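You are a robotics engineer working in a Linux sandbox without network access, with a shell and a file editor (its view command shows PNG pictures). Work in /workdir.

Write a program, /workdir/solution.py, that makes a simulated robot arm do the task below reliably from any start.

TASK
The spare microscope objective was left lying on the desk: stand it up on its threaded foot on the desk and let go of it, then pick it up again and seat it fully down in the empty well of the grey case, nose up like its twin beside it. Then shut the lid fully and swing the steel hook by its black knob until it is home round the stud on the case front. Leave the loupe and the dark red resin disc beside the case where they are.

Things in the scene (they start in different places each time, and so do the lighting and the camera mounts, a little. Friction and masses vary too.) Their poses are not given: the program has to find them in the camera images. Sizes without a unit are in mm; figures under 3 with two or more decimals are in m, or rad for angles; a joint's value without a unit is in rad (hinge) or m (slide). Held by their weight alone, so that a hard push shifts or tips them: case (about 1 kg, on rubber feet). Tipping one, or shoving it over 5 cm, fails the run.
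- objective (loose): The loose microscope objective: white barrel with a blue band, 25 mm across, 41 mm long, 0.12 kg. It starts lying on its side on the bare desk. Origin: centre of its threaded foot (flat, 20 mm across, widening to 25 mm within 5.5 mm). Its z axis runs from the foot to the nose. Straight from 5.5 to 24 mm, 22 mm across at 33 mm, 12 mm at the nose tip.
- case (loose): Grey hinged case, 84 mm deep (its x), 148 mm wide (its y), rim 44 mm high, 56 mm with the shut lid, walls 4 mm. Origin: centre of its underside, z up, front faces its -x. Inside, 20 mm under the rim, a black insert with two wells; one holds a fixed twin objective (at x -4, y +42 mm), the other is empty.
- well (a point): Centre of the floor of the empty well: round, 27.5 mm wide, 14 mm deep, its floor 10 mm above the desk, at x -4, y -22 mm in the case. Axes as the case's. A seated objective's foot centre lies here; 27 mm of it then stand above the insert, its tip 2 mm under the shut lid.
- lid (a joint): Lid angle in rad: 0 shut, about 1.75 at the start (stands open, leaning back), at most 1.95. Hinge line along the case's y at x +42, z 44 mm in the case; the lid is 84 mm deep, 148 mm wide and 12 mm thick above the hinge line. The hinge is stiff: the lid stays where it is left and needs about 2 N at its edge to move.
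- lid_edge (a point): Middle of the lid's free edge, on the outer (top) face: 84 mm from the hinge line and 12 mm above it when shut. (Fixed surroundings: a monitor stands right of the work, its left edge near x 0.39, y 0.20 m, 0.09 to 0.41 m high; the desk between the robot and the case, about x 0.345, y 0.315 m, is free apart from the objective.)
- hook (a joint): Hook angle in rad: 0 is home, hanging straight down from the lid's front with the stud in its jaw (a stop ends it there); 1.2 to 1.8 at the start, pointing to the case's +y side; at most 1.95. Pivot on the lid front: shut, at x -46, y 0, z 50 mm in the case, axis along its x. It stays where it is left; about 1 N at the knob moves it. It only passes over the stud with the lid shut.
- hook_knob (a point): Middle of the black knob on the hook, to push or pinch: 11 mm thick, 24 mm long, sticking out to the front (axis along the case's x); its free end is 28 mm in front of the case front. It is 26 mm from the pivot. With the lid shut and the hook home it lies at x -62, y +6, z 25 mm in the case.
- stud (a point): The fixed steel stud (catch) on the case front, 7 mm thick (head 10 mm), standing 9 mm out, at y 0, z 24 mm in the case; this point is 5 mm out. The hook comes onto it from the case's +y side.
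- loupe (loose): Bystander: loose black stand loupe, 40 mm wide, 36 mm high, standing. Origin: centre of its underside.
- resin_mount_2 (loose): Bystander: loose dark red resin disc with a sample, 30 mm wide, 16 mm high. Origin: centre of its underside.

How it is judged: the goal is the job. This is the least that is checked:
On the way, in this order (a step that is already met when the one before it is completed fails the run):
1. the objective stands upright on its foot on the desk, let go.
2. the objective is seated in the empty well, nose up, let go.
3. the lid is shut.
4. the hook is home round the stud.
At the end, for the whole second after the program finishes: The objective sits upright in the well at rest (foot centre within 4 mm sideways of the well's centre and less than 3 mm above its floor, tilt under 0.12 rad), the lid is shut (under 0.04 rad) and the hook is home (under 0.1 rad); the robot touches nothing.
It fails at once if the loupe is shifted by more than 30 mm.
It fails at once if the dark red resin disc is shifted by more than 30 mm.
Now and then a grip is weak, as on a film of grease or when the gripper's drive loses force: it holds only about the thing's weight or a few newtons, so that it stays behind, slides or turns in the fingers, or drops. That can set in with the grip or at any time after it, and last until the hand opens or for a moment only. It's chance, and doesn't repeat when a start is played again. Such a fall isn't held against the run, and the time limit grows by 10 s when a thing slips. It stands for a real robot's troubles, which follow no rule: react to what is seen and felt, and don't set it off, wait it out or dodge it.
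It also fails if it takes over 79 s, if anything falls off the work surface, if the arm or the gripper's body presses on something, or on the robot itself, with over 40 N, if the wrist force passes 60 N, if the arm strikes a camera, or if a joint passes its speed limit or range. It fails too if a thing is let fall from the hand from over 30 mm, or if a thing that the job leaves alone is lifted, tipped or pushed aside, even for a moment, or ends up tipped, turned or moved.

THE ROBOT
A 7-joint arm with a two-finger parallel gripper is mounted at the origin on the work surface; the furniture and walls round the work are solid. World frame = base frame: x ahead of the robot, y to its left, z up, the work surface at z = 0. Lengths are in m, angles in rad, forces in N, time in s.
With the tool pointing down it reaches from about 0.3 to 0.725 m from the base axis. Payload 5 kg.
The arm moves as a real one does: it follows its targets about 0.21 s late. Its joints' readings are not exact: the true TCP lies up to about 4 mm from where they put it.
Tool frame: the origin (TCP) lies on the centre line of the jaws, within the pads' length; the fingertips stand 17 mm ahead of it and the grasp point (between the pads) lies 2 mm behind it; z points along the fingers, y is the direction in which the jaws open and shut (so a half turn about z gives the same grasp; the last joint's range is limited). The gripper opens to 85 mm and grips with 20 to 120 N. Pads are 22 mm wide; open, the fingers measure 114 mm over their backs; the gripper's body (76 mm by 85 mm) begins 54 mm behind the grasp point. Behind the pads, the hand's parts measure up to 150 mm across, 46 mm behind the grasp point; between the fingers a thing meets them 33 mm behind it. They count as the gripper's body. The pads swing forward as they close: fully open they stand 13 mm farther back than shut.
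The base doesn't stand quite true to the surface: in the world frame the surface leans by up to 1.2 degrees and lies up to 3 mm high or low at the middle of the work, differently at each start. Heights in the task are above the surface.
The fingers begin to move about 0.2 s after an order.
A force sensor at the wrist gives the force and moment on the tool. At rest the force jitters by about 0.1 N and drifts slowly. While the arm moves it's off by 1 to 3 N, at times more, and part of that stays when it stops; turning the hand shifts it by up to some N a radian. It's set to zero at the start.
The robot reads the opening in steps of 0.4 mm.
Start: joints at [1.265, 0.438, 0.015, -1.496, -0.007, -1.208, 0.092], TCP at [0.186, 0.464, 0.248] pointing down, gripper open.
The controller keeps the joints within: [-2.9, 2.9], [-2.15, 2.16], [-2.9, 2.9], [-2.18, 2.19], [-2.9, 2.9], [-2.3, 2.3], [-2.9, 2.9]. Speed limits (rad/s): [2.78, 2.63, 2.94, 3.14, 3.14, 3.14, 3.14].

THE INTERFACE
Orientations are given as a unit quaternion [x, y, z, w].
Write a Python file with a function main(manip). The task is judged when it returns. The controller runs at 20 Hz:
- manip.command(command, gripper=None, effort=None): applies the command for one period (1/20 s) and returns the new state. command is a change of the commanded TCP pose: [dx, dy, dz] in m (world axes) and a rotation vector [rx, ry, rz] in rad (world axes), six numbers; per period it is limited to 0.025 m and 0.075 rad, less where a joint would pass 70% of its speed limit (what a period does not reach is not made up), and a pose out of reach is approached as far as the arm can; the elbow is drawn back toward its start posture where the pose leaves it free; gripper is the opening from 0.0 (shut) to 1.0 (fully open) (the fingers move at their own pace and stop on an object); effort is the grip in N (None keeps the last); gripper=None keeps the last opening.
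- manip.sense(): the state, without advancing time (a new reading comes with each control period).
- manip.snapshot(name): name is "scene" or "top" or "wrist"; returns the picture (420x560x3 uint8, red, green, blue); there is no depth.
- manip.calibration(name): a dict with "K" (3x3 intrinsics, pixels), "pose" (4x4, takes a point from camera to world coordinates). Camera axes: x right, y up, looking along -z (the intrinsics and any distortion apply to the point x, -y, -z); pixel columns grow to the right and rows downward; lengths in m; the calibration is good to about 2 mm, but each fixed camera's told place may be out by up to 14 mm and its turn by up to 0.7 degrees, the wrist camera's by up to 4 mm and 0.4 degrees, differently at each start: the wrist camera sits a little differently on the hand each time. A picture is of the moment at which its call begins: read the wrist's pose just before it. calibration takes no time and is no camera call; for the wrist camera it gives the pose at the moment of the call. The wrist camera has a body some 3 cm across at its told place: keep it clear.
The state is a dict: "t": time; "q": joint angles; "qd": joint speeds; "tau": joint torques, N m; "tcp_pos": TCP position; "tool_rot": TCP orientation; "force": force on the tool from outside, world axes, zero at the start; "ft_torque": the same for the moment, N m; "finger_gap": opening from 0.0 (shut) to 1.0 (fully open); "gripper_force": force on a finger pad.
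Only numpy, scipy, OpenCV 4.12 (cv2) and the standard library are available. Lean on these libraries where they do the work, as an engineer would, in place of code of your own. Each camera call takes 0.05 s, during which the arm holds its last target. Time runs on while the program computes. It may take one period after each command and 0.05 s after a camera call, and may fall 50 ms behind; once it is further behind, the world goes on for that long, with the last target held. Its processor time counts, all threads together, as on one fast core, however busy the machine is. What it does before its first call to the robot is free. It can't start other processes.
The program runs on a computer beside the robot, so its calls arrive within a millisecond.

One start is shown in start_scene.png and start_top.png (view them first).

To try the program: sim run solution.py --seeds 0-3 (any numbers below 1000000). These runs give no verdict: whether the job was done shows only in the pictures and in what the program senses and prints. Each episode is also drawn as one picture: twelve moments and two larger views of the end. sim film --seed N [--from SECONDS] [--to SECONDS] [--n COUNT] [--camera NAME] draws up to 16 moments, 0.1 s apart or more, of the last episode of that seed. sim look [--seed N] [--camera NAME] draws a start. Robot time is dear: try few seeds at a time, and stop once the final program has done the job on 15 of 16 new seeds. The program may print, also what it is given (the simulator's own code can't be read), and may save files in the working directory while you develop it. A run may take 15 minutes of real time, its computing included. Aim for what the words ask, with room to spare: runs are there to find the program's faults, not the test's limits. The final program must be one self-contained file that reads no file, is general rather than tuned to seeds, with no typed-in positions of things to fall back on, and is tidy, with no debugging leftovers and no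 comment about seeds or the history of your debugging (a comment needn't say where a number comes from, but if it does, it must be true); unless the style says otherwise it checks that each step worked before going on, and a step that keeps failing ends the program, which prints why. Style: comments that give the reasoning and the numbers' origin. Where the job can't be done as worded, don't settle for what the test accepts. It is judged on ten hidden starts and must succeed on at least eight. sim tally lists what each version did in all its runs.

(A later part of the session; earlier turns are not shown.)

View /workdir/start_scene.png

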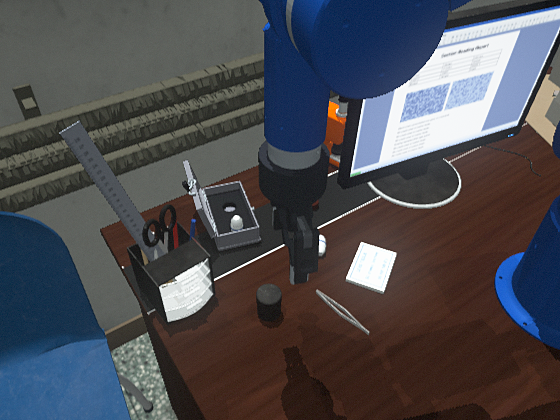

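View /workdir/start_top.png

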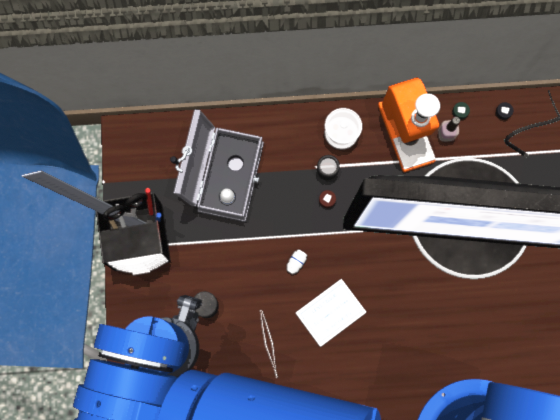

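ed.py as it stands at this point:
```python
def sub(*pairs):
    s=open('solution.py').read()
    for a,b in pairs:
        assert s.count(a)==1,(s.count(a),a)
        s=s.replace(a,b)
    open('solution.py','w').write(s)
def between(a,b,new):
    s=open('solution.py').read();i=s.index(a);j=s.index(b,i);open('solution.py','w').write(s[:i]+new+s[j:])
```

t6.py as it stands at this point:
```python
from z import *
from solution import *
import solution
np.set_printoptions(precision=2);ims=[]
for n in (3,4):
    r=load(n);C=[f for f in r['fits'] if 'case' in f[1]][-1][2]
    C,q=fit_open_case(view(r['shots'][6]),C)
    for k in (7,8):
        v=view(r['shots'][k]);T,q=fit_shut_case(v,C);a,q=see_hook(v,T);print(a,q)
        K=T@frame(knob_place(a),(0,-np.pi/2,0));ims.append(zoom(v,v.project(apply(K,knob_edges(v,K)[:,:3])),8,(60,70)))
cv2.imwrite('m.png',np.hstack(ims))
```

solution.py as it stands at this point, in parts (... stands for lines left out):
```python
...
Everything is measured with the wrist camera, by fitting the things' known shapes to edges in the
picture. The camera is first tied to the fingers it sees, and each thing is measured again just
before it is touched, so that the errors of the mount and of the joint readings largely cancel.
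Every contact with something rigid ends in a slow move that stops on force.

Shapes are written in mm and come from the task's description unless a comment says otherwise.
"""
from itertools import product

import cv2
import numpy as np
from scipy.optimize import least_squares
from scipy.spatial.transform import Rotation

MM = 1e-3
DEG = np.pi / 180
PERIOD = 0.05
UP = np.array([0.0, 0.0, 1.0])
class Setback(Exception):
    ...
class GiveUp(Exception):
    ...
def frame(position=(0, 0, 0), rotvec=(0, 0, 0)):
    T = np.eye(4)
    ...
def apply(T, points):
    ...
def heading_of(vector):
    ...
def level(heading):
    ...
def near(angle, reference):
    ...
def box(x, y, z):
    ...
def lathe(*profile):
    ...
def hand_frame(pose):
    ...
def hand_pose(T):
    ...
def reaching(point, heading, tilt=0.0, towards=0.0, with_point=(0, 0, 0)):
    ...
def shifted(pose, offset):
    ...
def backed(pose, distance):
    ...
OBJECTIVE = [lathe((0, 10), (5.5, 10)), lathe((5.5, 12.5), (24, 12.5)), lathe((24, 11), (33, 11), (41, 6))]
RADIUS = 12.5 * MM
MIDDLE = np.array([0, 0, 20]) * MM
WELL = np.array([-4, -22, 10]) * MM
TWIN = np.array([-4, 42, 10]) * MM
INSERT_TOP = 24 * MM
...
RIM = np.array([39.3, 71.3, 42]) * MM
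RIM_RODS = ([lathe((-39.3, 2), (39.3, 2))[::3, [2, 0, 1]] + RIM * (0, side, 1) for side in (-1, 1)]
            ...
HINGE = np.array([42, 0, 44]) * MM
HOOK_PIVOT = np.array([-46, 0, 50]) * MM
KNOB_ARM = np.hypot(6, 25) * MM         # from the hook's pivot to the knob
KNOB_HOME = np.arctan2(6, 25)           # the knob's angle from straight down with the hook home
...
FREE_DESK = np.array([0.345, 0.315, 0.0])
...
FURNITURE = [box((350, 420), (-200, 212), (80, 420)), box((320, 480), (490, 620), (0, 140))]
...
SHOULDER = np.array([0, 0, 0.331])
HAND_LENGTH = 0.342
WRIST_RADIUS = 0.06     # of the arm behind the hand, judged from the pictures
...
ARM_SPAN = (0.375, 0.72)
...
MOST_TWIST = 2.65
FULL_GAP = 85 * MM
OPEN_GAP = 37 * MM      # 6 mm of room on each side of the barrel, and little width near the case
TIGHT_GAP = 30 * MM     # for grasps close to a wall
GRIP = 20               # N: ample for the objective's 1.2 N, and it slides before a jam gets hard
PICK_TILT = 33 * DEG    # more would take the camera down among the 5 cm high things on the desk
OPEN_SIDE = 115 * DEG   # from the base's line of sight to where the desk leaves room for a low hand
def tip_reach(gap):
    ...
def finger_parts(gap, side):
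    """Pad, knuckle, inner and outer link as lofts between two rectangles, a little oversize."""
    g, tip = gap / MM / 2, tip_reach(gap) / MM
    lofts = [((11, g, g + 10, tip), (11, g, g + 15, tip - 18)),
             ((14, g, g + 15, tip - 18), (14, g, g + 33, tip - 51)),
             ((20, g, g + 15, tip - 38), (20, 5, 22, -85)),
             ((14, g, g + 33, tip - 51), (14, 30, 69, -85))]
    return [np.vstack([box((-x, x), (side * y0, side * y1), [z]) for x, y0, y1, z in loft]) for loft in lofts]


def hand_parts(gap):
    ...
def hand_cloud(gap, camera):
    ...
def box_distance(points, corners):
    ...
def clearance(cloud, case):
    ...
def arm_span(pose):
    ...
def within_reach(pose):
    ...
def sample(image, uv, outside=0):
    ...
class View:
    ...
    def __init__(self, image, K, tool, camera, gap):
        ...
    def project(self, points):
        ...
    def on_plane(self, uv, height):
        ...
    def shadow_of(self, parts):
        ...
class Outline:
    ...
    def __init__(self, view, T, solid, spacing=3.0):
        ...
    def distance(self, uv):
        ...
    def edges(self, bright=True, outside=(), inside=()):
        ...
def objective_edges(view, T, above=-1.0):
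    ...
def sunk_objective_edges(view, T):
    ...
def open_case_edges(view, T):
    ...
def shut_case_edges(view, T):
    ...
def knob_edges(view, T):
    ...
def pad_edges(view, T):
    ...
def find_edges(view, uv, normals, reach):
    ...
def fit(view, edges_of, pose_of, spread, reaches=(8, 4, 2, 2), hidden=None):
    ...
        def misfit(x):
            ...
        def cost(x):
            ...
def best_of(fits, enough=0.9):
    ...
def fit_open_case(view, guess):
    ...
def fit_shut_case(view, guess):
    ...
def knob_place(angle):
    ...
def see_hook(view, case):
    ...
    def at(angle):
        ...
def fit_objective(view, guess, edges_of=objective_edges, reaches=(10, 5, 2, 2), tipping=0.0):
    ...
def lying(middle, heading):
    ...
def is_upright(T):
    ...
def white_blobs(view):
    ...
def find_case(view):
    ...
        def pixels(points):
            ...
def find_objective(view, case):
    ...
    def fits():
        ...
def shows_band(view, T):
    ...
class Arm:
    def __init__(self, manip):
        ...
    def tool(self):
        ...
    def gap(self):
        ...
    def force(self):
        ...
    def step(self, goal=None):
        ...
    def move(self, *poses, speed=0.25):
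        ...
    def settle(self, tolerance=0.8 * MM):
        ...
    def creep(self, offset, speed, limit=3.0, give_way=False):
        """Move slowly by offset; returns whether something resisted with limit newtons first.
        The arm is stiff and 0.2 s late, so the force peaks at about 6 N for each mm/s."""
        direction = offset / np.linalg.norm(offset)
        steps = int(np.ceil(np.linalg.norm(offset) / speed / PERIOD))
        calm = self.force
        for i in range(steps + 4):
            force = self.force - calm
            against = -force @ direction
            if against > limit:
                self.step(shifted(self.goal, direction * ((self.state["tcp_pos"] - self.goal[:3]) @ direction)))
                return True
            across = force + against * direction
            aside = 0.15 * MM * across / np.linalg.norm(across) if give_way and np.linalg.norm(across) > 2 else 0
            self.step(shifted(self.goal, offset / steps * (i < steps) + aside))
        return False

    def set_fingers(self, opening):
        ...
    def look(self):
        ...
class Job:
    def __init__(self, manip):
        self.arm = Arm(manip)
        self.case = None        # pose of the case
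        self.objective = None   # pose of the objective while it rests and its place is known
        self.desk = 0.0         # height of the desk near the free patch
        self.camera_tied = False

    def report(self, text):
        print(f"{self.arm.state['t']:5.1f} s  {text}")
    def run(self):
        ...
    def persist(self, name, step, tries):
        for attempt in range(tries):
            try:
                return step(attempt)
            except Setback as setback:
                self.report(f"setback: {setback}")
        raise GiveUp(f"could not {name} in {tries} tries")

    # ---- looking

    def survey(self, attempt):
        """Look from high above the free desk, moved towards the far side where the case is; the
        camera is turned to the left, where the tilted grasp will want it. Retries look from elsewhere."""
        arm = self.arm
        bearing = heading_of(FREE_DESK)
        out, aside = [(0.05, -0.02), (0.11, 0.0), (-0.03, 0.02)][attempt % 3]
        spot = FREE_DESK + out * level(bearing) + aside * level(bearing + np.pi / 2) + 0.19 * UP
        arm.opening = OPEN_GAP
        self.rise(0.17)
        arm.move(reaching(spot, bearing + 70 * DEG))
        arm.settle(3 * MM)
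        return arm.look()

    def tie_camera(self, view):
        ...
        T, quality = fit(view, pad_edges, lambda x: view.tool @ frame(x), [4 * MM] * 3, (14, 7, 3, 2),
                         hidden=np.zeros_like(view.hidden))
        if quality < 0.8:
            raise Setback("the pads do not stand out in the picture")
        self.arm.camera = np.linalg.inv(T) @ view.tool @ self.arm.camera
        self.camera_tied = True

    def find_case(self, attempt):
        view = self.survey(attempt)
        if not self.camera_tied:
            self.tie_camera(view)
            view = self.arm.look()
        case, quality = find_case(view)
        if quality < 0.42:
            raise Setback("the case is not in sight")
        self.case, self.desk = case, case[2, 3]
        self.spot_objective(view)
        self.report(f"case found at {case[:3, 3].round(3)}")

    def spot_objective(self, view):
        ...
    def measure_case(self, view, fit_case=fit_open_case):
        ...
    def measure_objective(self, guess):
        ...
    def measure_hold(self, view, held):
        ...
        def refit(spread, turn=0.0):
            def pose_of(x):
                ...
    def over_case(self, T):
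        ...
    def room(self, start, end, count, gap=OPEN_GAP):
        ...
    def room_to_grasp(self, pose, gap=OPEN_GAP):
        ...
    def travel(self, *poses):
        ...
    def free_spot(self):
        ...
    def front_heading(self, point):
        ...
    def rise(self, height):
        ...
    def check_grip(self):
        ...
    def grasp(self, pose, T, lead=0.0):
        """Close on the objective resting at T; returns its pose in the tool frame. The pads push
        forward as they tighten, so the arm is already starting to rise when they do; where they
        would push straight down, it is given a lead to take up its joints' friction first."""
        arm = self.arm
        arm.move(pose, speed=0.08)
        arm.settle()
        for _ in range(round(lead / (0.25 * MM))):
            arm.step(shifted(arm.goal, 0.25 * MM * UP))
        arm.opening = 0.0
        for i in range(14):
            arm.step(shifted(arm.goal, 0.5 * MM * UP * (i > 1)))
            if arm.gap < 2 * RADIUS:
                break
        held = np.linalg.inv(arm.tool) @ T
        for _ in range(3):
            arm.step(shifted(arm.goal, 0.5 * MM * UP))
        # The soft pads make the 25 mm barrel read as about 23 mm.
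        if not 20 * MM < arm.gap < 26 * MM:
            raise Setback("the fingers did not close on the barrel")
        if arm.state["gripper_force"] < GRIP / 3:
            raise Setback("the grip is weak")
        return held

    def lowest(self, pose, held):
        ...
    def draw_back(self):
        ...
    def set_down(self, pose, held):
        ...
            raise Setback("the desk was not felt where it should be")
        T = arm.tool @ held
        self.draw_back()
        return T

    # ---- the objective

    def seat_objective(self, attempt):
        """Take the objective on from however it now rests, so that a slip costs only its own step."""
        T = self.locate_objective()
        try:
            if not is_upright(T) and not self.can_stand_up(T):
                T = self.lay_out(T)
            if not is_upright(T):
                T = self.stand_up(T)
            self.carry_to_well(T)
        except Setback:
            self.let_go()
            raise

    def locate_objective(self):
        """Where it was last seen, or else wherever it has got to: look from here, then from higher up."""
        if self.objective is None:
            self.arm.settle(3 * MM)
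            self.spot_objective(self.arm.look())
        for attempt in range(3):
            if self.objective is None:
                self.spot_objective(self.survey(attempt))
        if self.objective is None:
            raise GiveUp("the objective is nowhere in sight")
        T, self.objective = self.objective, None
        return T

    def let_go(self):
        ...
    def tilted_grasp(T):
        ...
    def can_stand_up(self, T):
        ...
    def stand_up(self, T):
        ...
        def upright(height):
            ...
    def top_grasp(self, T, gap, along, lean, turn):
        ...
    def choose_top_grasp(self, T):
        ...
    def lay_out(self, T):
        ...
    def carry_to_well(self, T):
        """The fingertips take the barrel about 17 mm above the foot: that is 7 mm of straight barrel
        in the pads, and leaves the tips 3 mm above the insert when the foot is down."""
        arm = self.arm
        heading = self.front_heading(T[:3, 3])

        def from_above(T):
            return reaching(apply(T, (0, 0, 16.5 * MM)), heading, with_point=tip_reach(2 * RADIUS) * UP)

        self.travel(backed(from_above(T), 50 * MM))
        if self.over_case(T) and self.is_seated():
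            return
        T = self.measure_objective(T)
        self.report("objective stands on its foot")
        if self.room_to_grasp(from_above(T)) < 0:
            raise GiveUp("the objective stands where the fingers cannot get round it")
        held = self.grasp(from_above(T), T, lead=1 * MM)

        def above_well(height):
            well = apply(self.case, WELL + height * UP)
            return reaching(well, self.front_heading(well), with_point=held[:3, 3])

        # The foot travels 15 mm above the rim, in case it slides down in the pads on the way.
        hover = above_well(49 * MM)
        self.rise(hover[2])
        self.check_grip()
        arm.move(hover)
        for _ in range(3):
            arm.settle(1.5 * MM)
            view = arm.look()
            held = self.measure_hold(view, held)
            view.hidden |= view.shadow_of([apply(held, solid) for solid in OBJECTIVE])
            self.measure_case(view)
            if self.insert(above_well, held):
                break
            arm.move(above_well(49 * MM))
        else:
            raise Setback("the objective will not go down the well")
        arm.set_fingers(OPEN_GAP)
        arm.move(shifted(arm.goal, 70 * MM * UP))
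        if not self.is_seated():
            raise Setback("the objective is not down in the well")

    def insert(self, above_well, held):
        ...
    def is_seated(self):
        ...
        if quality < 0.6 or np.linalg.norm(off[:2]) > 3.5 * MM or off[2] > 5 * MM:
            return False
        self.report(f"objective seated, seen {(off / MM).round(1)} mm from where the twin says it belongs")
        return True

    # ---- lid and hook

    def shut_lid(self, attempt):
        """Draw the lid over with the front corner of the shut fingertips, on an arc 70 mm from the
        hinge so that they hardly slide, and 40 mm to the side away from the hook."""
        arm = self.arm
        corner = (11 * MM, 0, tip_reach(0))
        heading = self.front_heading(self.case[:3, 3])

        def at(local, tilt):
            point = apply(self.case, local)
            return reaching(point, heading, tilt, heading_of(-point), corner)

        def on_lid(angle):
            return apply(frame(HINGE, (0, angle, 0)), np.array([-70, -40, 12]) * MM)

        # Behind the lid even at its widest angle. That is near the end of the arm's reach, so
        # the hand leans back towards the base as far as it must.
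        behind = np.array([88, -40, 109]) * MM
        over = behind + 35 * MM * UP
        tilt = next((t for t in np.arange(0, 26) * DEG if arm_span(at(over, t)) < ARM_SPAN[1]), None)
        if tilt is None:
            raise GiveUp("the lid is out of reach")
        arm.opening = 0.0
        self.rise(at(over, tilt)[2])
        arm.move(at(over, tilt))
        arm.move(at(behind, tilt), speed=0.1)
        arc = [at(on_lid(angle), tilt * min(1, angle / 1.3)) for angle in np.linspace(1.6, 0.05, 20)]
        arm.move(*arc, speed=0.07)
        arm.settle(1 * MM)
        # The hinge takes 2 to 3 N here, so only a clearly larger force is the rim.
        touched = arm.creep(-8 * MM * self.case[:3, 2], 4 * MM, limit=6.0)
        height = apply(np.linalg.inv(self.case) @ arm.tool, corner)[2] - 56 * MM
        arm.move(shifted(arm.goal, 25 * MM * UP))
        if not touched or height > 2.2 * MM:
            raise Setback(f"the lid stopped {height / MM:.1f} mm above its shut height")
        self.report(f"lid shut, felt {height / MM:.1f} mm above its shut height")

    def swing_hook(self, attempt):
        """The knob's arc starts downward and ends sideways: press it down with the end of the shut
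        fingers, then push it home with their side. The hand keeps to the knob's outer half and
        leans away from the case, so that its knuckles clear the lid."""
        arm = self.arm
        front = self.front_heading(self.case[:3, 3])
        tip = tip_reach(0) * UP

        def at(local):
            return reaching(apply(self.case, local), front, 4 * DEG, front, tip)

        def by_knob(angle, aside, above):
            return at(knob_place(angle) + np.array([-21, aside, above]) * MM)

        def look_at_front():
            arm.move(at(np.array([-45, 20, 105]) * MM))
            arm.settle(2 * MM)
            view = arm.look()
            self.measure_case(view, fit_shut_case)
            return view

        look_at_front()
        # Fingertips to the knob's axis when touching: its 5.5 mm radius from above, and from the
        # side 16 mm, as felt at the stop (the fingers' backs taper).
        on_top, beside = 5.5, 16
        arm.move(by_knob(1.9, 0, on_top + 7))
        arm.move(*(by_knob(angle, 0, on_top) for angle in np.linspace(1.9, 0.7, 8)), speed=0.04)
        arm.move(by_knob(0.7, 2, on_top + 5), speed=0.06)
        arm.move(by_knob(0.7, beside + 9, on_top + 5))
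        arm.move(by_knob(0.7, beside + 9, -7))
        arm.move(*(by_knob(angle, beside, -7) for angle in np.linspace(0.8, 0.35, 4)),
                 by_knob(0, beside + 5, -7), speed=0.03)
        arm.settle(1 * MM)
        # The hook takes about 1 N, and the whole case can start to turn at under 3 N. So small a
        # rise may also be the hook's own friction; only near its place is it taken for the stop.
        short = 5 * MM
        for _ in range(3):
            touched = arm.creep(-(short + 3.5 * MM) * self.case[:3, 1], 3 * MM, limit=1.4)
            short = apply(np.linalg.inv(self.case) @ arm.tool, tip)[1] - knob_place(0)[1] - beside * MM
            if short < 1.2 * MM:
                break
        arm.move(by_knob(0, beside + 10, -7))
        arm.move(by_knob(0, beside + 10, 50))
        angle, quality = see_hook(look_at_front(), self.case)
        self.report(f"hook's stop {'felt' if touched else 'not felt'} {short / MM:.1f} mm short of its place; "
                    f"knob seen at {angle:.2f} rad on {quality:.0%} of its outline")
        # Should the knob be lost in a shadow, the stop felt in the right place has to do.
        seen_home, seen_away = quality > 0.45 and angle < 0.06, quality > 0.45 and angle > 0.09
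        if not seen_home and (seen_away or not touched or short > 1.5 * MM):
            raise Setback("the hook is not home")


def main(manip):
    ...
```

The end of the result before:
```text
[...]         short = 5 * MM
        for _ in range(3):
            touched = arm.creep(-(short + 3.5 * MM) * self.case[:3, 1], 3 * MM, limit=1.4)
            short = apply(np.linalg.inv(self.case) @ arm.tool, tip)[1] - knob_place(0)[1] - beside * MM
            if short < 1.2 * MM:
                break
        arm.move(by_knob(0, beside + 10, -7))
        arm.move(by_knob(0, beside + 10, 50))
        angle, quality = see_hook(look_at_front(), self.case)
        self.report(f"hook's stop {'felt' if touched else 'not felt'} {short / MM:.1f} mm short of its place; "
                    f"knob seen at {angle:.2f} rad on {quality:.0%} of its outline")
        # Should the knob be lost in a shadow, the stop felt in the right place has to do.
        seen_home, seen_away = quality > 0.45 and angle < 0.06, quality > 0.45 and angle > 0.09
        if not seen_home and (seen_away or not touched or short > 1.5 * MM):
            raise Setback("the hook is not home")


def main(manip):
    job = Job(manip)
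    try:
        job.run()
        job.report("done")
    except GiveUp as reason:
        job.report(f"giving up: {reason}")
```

```bash
cd /workdir; python3 - <<'E'
from ed import *
sub(("from itertools import product","from itertools import cycle, product"),
("        self.camera_tied = False\n","        self.camera_tied = False\n        # Where to look from, out from and to the left of the free patch as the base sees it.\n        self.viewpoints = cycle([(0.05, -0.02), (0.11, 0.0), (-0.03, 0.02)])\n"),
("""        for attempt in range(tries):
            try:
                return step(attempt)
            except Setback as setback:
                self.report(f"setback: {setback}")
        raise GiveUp(f"could not {name} in {tries} tries")""","""        for _ in range(tries):
            try:
                return step()
            except Setback as setback:
                reason = str(setback)
                self.report(f"setback: {reason}")
        raise GiveUp(f"could not {name} in {tries} tries; in the last, {reason}")"""),
("def survey(self, attempt)","def survey(self)"),("[(0.05, -0.02), (0.11, 0.0), (-0.03, 0.02)][attempt % 3]","next(self.viewpoints)"),
("def find_case(self, attempt):\n        view = self.survey(attempt)","def find_case(self):\n        view = self.survey()"),
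("def seat_objective(self, attempt)","def seat_objective(self)"),("def shut_lid(self, attempt)","def shut_lid(self)"),("def swing_hook(self, attempt)","def swing_hook(self)"),
("        for attempt in range(3):\n            if self.objective is None:\n                self.spot_objective(self.survey(attempt))","        for _ in range(3):\n            if self.objective is None:\n                self.spot_objective(self.survey())"),
("        look_at_front()\n        # Fingertips","        self.rise(self.case[2, 3] + 0.09)\n        look_at_front()\n        # Fingertips"),
("        if not touched or height > 2.2 * MM:","        # A shut lid is felt up to about 1.5 mm high, which is the error of the case's seen height.\n        if not touched or height > 2.8 * MM:"),
("so the force peaks at about 6 N for each mm/s.","so the force can peak at 6 N for each mm/s."),
('''as lofts between two rectangles, a little oversize."""''','''as lofts between two rectangles. What the description
    leaves open is estimated, on the large side."""'''),
)
E
python3 -c "import solution"; grep -n attempt solution.py; sim run solution.py --seeds 100-115 | grep -vE "printed:|drawn|case found|stands on" | cut -c1-200
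```

```text
seed 100: ran (46.41 s, 0.56 s of it while the program computed)
  peaks (forces smoothed over 0.04 s; joint_speed as a share of its limit): {'wrist_N': 14.55, 'joint_speed': 0.38}
     26.6 s  foot felt 1.3 mm above the well's floor as seen
     28.0 s  objective seated, seen [ 0.2  1.6 -0.7] mm from where the twin says it belongs
     34.8 s  lid shut, felt 0.6 mm above its shut height
     45.1 s  hook's stop felt -0.7 mm short of its place; knob seen at 0.01 rad on 70% of its outline
     45.1 s  done
seed 101: ran (45.77 s, 0.37 s of it while the program computed)
  peaks (forces smoothed over 0.04 s; joint_speed as a share of its limit): {'wrist_N': 10.3, 'joint_speed': 0.37}
     26.1 s  foot felt -0.7 mm above the well's floor as seen
     27.4 s  objective seated, seen [0.1 1.6 0.5] mm from where the twin says it belongs
     34.5 s  lid shut, felt 0.7 mm above its shut height
     44.4 s  hook's stop felt -0.1 mm short of its place; knob seen at 0.02 rad on 74% of its outline
     44.4 s  done
seed 102: ran (46.18 s, 0.78 s of it while the program computed)
  peaks (forces smoothed over 0.04 s; joint_speed as a share of its limit): {'wrist_N': 13.02, 'joint_speed': 0.37}
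     26.3 s  foot felt 0.4 mm above the well's floor as seen
     27.7 s  objective seated, seen [ 0.9  1.9 -0.4] mm from where the twin says it belongs
     34.5 s  lid shut, felt 0.4 mm above its shut height
     44.8 s  hook's stop felt -1.2 mm short of its place; knob seen at 0.00 rad on 90% of its outline
     44.8 s  done
seed 103: ran (46.67 s, 0.62 s of it while the program computed)
  peaks (forces smoothed over 0.04 s; joint_speed as a share of its limit): {'wrist_N': 10.86, 'joint_speed': 0.38}
     26.7 s  foot felt -0.5 mm above the well's floor as seen
     28.1 s  objective seated, seen [0.5 1.1 0.1] mm from where the twin says it belongs
     35.4 s  lid shut, felt 1.2 mm above its shut height
     45.3 s  hook's stop felt -0.3 mm short of its place; knob seen at 0.01 rad on 60% of its outline
     45.3 s  done
seed 104: ran (45.58 s, 0.28 s of it while the program computed)
  peaks (forces smoothed over 0.04 s; joint_speed as a share of its limit): {'wrist_N': 13.54, 'joint_speed': 0.37}
     25.7 s  foot felt 0.2 mm above the well's floor as seen
     27.0 s  objective seated, seen [0.2 1.1 0.3] mm from where the twin says it belongs
     34.0 s  lid shut, felt 0.6 mm above its shut height
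     44.2 s  hook's stop felt -0.8 mm short of its place; knob seen at 0.01 rad on 80% of its outline
     44.2 s  done
seed 105: ran (46.51 s, 0.56 s of it while the program computed)
  peaks (forces smoothed over 0.04 s; joint_speed as a share of its limit): {'wrist_N': 10.19, 'joint_speed': 0.37}
     25.9 s  foot felt 0.4 mm above the well's floor as seen
     27.3 s  objective seated, seen [ 1.1  0.7 -0.4] mm from where the twin says it belongs
     35.0 s  lid shut, felt 0.3 mm above its shut height
     45.2 s  hook's stop felt -0.0 mm short of its place; knob seen at 0.01 rad on 80% of its outline
     45.2 s  done
seed 106: ran (45.34 s, 0.59 s of it while the program computed)
  peaks (forces smoothed over 0.04 s; joint_speed as a share of its limit): {'wrist_N': 10.59, 'joint_speed': 0.38}
     25.9 s  foot felt -0.3 mm above the well's floor as seen
     27.2 s  objective seated, seen [-0.9  1.2  1. ] mm from where the twin says it belongs
     34.2 s  lid shut, felt 1.2 mm above its shut height
     44.0 s  hook's stop felt -0.0 mm short of its place; knob seen at 0.02 rad on 70% of its outline
     44.0 s  done
seed 107: ran (46.12 s, 0.52 s of it while the program computed)
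  peaks (forces smoothed over 0.04 s; joint_speed as a share of its limit): {'wrist_N': 11.13, 'joint_speed': 0.39}
     26.4 s  foot felt -0.9 mm above the well's floor as seen
     27.8 s  objective seated, seen [0.1 0.9 0.2] mm from where the twin says it belongs
     35.1 s  lid shut, felt 0.3 mm above its shut height
     44.8 s  hook's stop felt 0.2 mm short of its place; knob seen at 0.01 rad on 95% of its outline
     44.8 s  done
seed 108: ran (46.76 s, 0.56 s of it while the program computed)
  peaks (forces smoothed over 0.04 s; joint_speed as a share of its limit): {'wrist_N': 9.43, 'joint_speed': 0.38}
     26.7 s  foot felt -0.1 mm above the well's floor as seen
     28.1 s  objective seated, seen [-0.1  1.3  1.6] mm from where the twin says it belongs
     35.1 s  lid shut, felt 1.5 mm above its shut height
     45.4 s  hook's stop felt -0.4 mm short of its place; knob seen at 0.01 rad on 70% of its outline
     45.4 s  done
seed 109: ran (46.94 s, 0.54 s of it while the program computed)
  peaks (forces smoothed over 0.04 s; joint_speed as a share of its limit): {'wrist_N': 12.34, 'joint_speed': 0.37}
     26.8 s  foot felt -0.6 mm above the well's floor as seen
     28.1 s  objective seated, seen [0.4 1.4 0.8] mm from where the twin says it belongs
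     35.5 s  lid shut, felt 1.0 mm above its shut height
     45.6 s  hook's stop felt -0.4 mm short of its place; knob seen at 0.01 rad on 84% of its outline
     45.6 s  done
seed 110: ran (46.37 s, 0.47 s of it while the program computed)
  peaks (forces smoothed over 0.04 s; joint_speed as a share of its limit): {'wrist_N': 9.09, 'joint_speed': 0.37}
     26.7 s  foot felt -0.1 mm above the well's floor as seen
     28.1 s  objective seated, seen [-0.2  1.3  1.1] mm from where the twin says it belongs
     35.1 s  lid shut, felt 0.7 mm above its shut height
     45.0 s  hook's stop felt -0.3 mm short of its place; knob seen at 0.02 rad on 80% of its outline
     45.0 s  done
seed 111: ran (46.39 s, 0.59 s of it while the program computed)
  peaks (forces smoothed over 0.04 s; joint_speed as a share of its limit): {'wrist_N': 11.37, 'joint_speed': 0.38}
     26.4 s  foot felt -0.5 mm above the well's floor as seen
     27.8 s  objective seated, seen [0.2 1.  1. ] mm from where the twin says it belongs
     34.6 s  lid shut, felt 0.7 mm above its shut height
     45.0 s  hook's stop felt -0.5 mm short of its place; knob seen at 0.01 rad on 80% of its outline
     45.0 s  done
seed 112: ran (46.71 s, 0.46 s of it while the program computed)
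  peaks (forces smoothed over 0.04 s; joint_speed as a share of its limit): {'wrist_N': 28.65, 'joint_speed': 0.37}
     26.2 s  foot felt 0.2 mm above the well's floor as seen
     27.6 s  objective seated, seen [0.4 2.  0.5] mm from where the twin says it belongs
     35.3 s  lid shut, felt 0.4 mm above its shut height
     45.4 s  hook's stop felt -0.4 mm short of its place; knob seen at 0.01 rad on 90% of its outline
     45.4 s  done
seed 113: ran (59.56 s, 0.96 s of it while the program computed)
  peaks (forces smoothed over 0.04 s; joint_speed as a share of its limit): {'wrist_N': 16.69, 'joint_speed': 0.37}
     12.7 s  objective laid out on the free desk
     17.0 s  setback: the objective does not show where it was
     39.3 s  foot felt 0.3 mm above the well's floor as seen
     40.7 s  objective seated, seen [ 0.4  1.8 -0.3] mm from where the twin says it belongs
     47.7 s  lid shut, felt 0.3 mm above its shut height
     58.2 s  hook's stop felt -1.5 mm short of its place; knob seen at 0.02 rad on 95% of its outline
     58.2 s  done
seed 114: ran (45.42 s, 0.37 s of it while the program computed)
  peaks (forces smoothed over 0.04 s; joint_speed as a share of its limit): {'wrist_N': 10.26, 'joint_speed': 0.37}
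     25.5 s  foot felt 0.0 mm above the well's floor as seen
     26.9 s  objective seated, seen [0.2 1.8 0.2] mm from where the twin says it belongs
     34.1 s  lid shut, felt 0.7 mm above its shut height
     44.1 s  hook's stop felt -0.1 mm short of its place; knob seen at 0.01 rad on 65% of its outline
     44.1 s  done
seed 115: ran (45.31 s, 0.41 s of it while the program computed)
  peaks (forces smoothed over 0.04 s; joint_speed as a share of its limit): {'wrist_N': 9.44, 'joint_speed': 0.37}
     25.7 s  foot felt -0.2 mm above the well's floor as seen
     27.1 s  objective seated, seen [ 0.9  0.8 -0.5] mm from where the twin says it belongs
     34.2 s  lid shut, felt 0.7 mm above its shut height
     44.0 s  hook's stop felt 0.2 mm short of its place; knob seen at 0.01 rad on 80% of its outline
     44.0 s  done
16 run
```

```bash
cd /workdir; python3 - <<'E'
import cv2,glob,numpy as np
ims=[];tops=[]
for s in range(100,116):
    im=cv2.imread(sorted(glob.glob(f'pics/film_*_{s}.png'))[-1])
    w=im[675+150:675+330,110:410];w=(255*(w/255.)**.6).astype(np.uint8);w=cv2.resize(w,None,fx=1.6,fy=1.6,interpolation=cv2.INTER_CUBIC);cv2.putText(w,str(s),(5,22),0,.7,(0,255,255),2);ims.append(w)
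    a=im[60:190,50:230];b=im[450+60:450+190,950:1130];tops.append(cv2.resize((255*(np.hstack([a,b])/255.)**.7).astype(np.uint8),None,fx=1.4,fy=1.4,interpolation=cv2.INTER_CUBIC))
cv2.imwrite('m.png',np.vstack([np.hstack(ims[i:i+4]) for i in range(0,16,4)]))
cv2.imwrite('m2.png',np.vstack([np.hstack(tops[i:i+4]) for i in range(0,16,4)]))
E
sim film --seed 113 --from 9 --to 20 --n 12 --camera wrist; sim film --seed 112 --from 5 --to 35 --n 16 --camera wrist; sim tally
```

View /workdir/m.png

View /workdir/m2.png

View /workdir/pics/part_3_113.png

View /workdir/pics/part_4_112.png

```text
picture: /workdir/pics/part_3_113.png
picture: /workdir/pics/part_4_112.png
versions 1-3: 3 runs
version 4, dev.py: 3 runs, on seeds 0-2; peak wrist force 25 N, highest fall 0 mm, largest shift of a thing to be left alone 0 mm
version 5, dev.py: 4 runs, on seeds 2-5; peak wrist force 30 N, highest fall 0 mm, largest shift of a thing to be left alone 0 mm
version 6, dev.py: 4 runs, on seeds 2,4-6; peak wrist force 22 N, highest fall 0 mm, largest shift of a thing to be left alone 0 mm
version 7, devp.py: 30 runs, on seeds 7-36; peak wrist force 1 N, highest fall 0 mm, largest shift of a thing to be left alone 0 mm
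version 8, dev.py: 6 runs, on seeds 15,24,27,30-31,35; peak wrist force 23 N, highest fall 0 mm, largest shift of a thing to be left alone 0 mm
version 9, solution.py: 1 runs, on seeds 30; peak wrist force 14 N, highest fall 0 mm, largest shift of a thing to be left alone 0 mm
version 10, devA.py: 1 runs, on seeds 40; peak wrist force 14 N, highest fall 0 mm, largest shift of a thing to be left alone 0 mm
version 11, devB.py: 1 runs, on seeds 41; peak wrist force 17 N, highest fall 6 mm, largest shift of a thing to be left alone 0 mm
version 12, devC.py: 1 runs, on seeds 42; peak wrist force 10 N, highest fall 2 mm, largest shift of a thing to be left alone 0 mm
version 13, devD.py: 1 runs, on seeds 43; peak wrist force 21 N, highest fall 12 mm, largest shift of a thing to be left alone 0 mm
version 14, devE.py: 1 runs, on seeds 44; peak wrist force 4 N, highest fall 29 mm, largest shift of a thing to be left alone 0 mm
version 15, solution.py as it stands: 16 runs, on seeds 100-115; peak wrist force 29 N, highest fall 0 mm, largest shift of a thing to be left alone 0 mm
```

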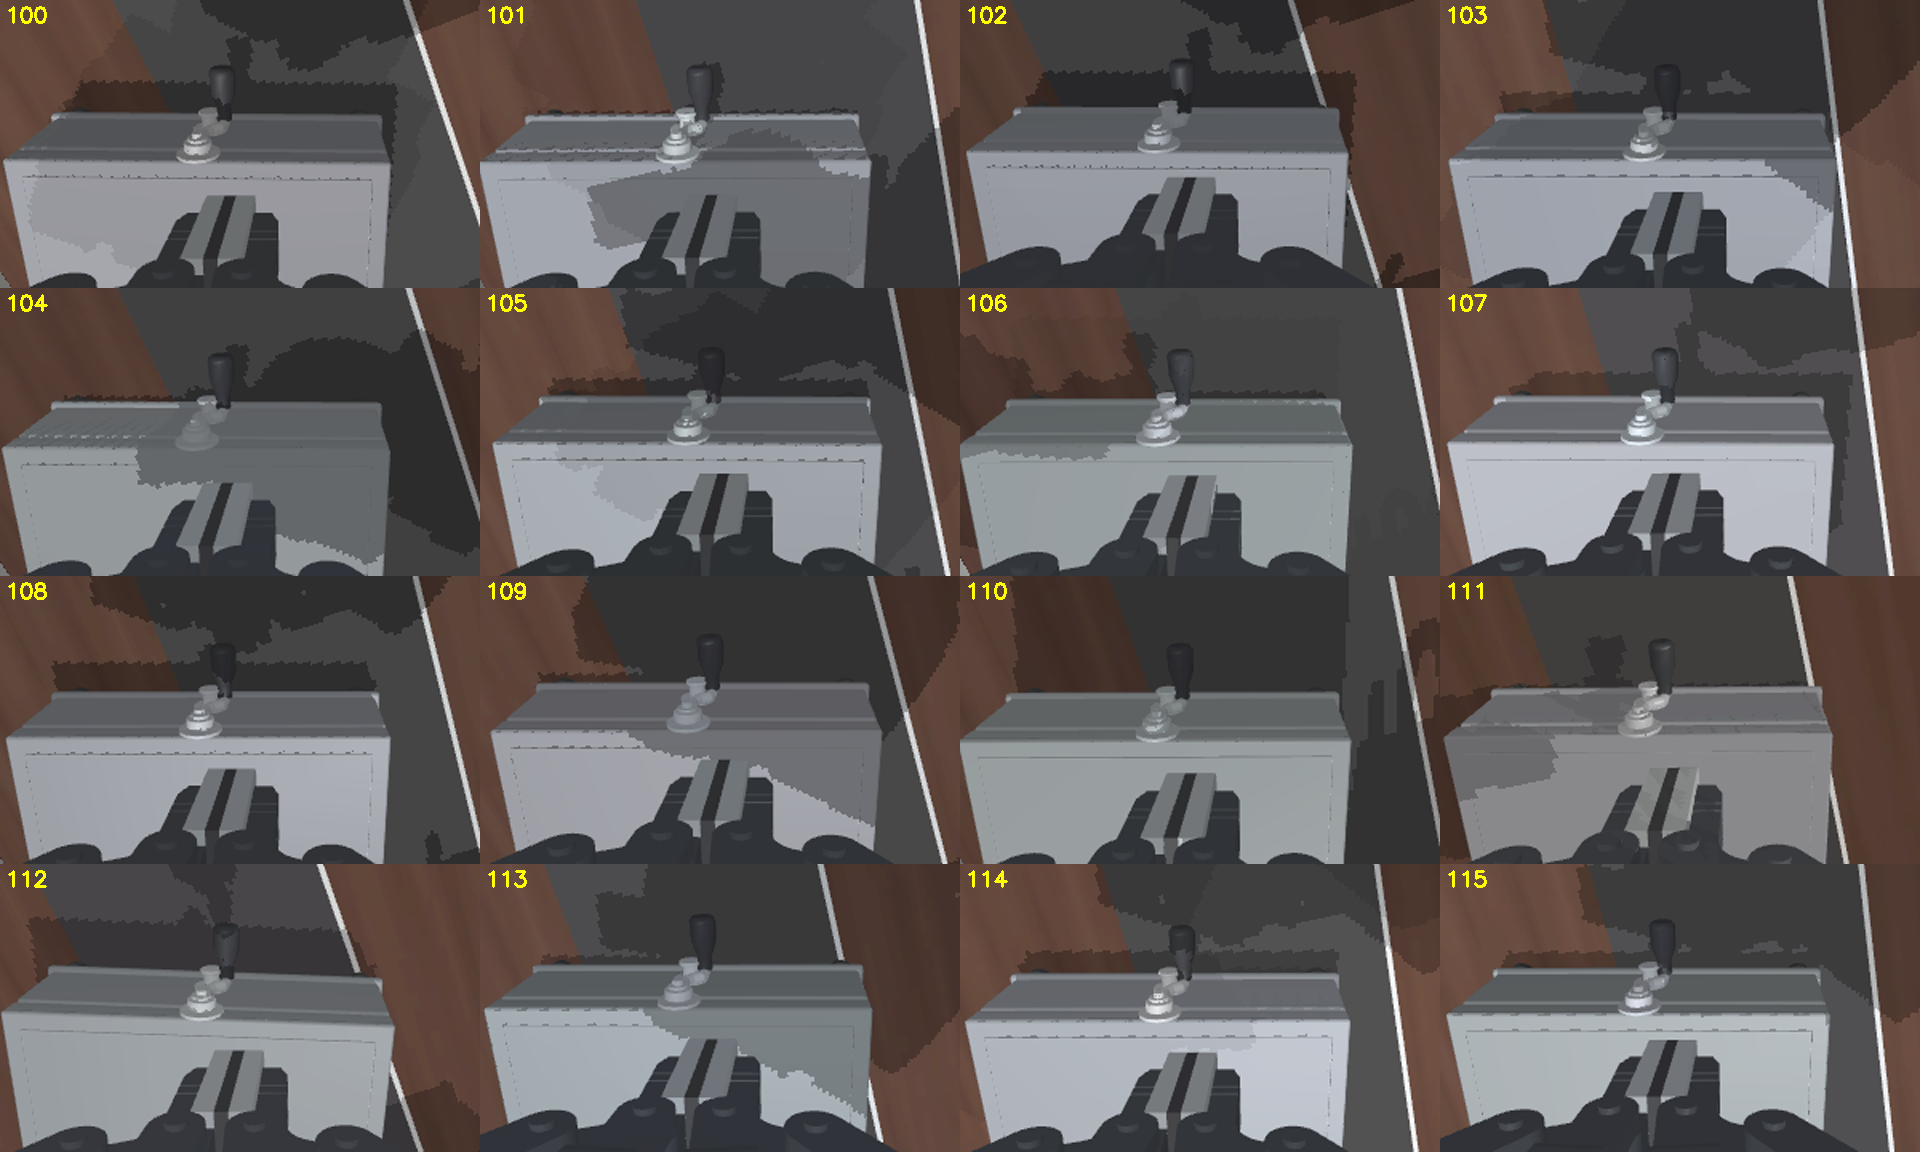

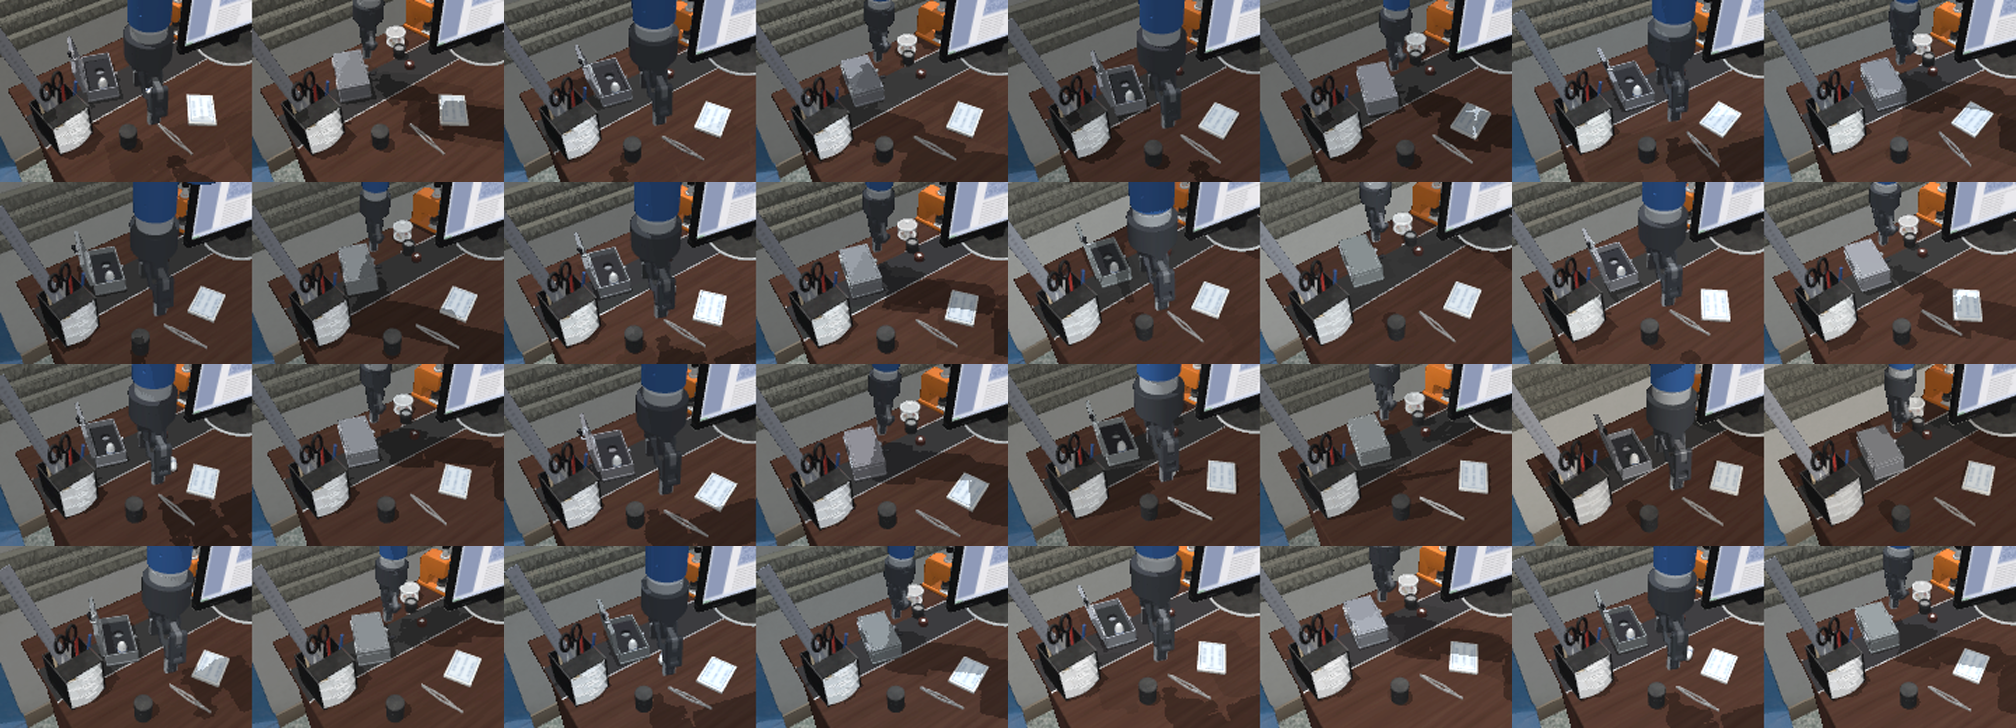

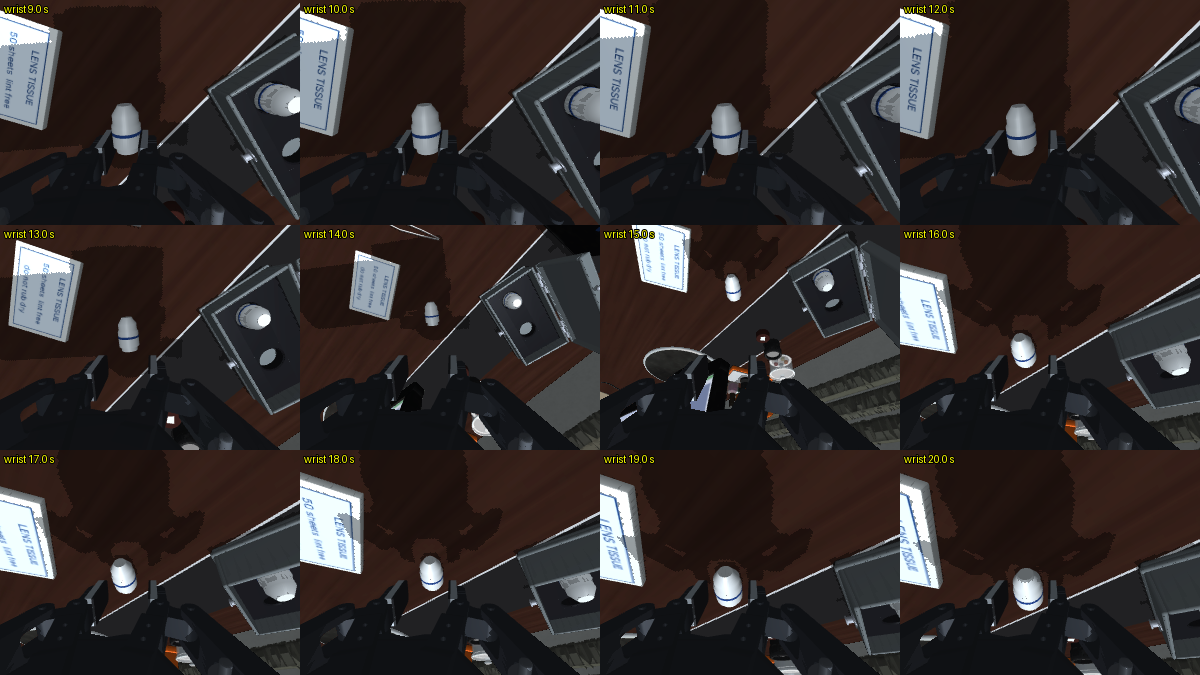

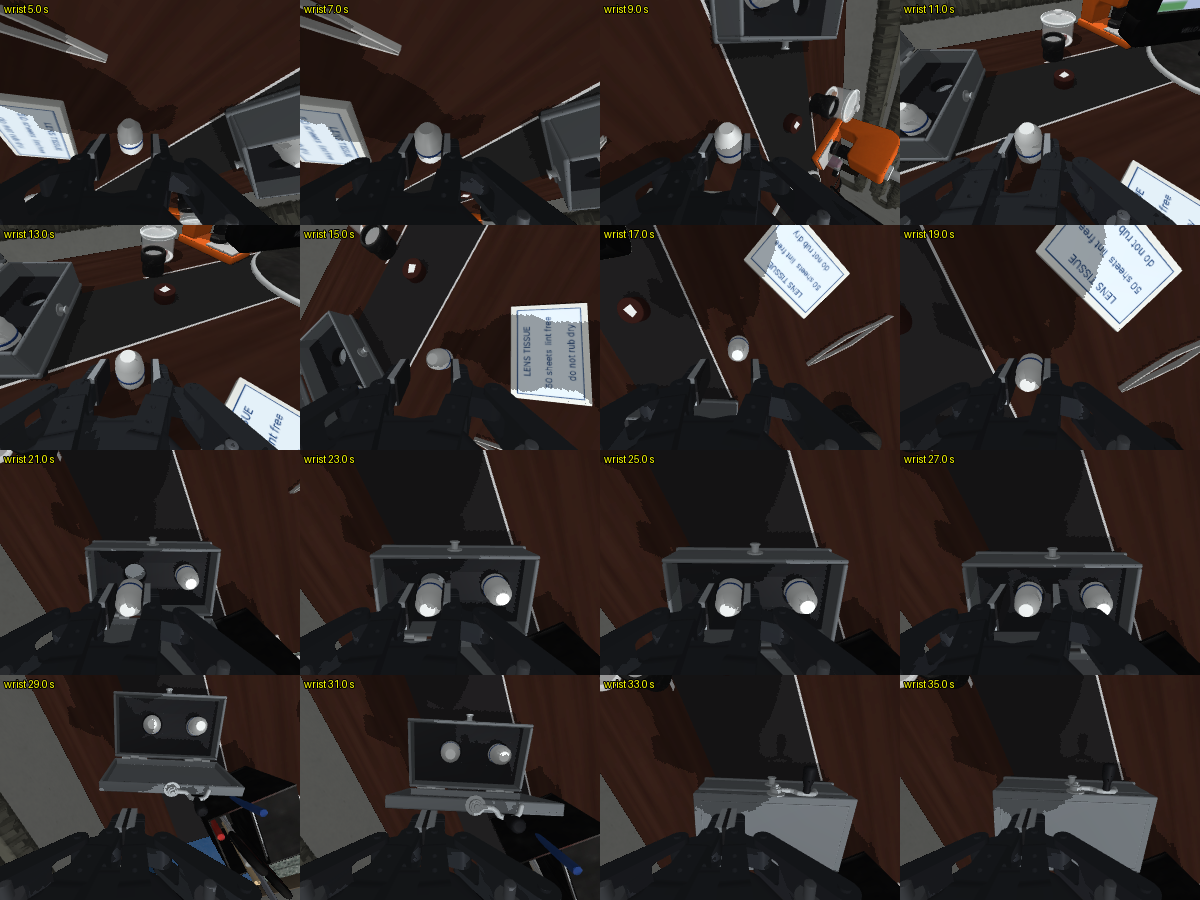

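```bash
cd /workdir && sim tally | tail -n 60; python3 -m py_compile solution.py && wc -l solution.py; grep -nE "^(import|from) |open\(|seed" solution.py
```

```text
versions 1-3: 3 runs
version 4, dev.py: 3 runs, on seeds 0-2; peak wrist force 25 N, highest fall 0 mm, largest shift of a thing to be left alone 0 mm
version 5, dev.py: 4 runs, on seeds 2-5; peak wrist force 30 N, highest fall 0 mm, largest shift of a thing to be left alone 0 mm
version 6, dev.py: 4 runs, on seeds 2,4-6; peak wrist force 22 N, highest fall 0 mm, largest shift of a thing to be left alone 0 mm
version 7, devp.py: 30 runs, on seeds 7-36; peak wrist force 1 N, highest fall 0 mm, largest shift of a thing to be left alone 0 mm
version 8, dev.py: 6 runs, on seeds 15,24,27,30-31,35; peak wrist force 23 N, highest fall 0 mm, largest shift of a thing to be left alone 0 mm
version 9, solution.py: 1 runs, on seeds 30; peak wrist force 14 N, highest fall 0 mm, largest shift of a thing to be left alone 0 mm
version 10, devA.py: 1 runs, on seeds 40; peak wrist force 14 N, highest fall 0 mm, largest shift of a thing to be left alone 0 mm
version 11, devB.py: 1 runs, on seeds 41; peak wrist force 17 N, highest fall 6 mm, largest shift of a thing to be left alone 0 mm
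version 12, devC.py: 1 runs, on seeds 42; peak wrist force 10 N, highest fall 2 mm, largest shift of a thing to be left alone 0 mm
version 13, devD.py: 1 runs, on seeds 43; peak wrist force 21 N, highest fall 12 mm, largest shift of a thing to be left alone 0 mm
version 14, devE.py: 1 runs, on seeds 44; peak wrist force 4 N, highest fall 29 mm, largest shift of a thing to be left alone 0 mm
version 15, solution.py as it stands: 16 runs, on seeds 100-115; peak wrist force 29 N, highest fall 0 mm, largest shift of a thing to be left alone 0 mm
1064 solution.py
10:from itertools import cycle, product
12:import cv2
13:import numpy as np
14:from scipy.optimize import least_squares
15:from scipy.spatial.transform import Rotation
```

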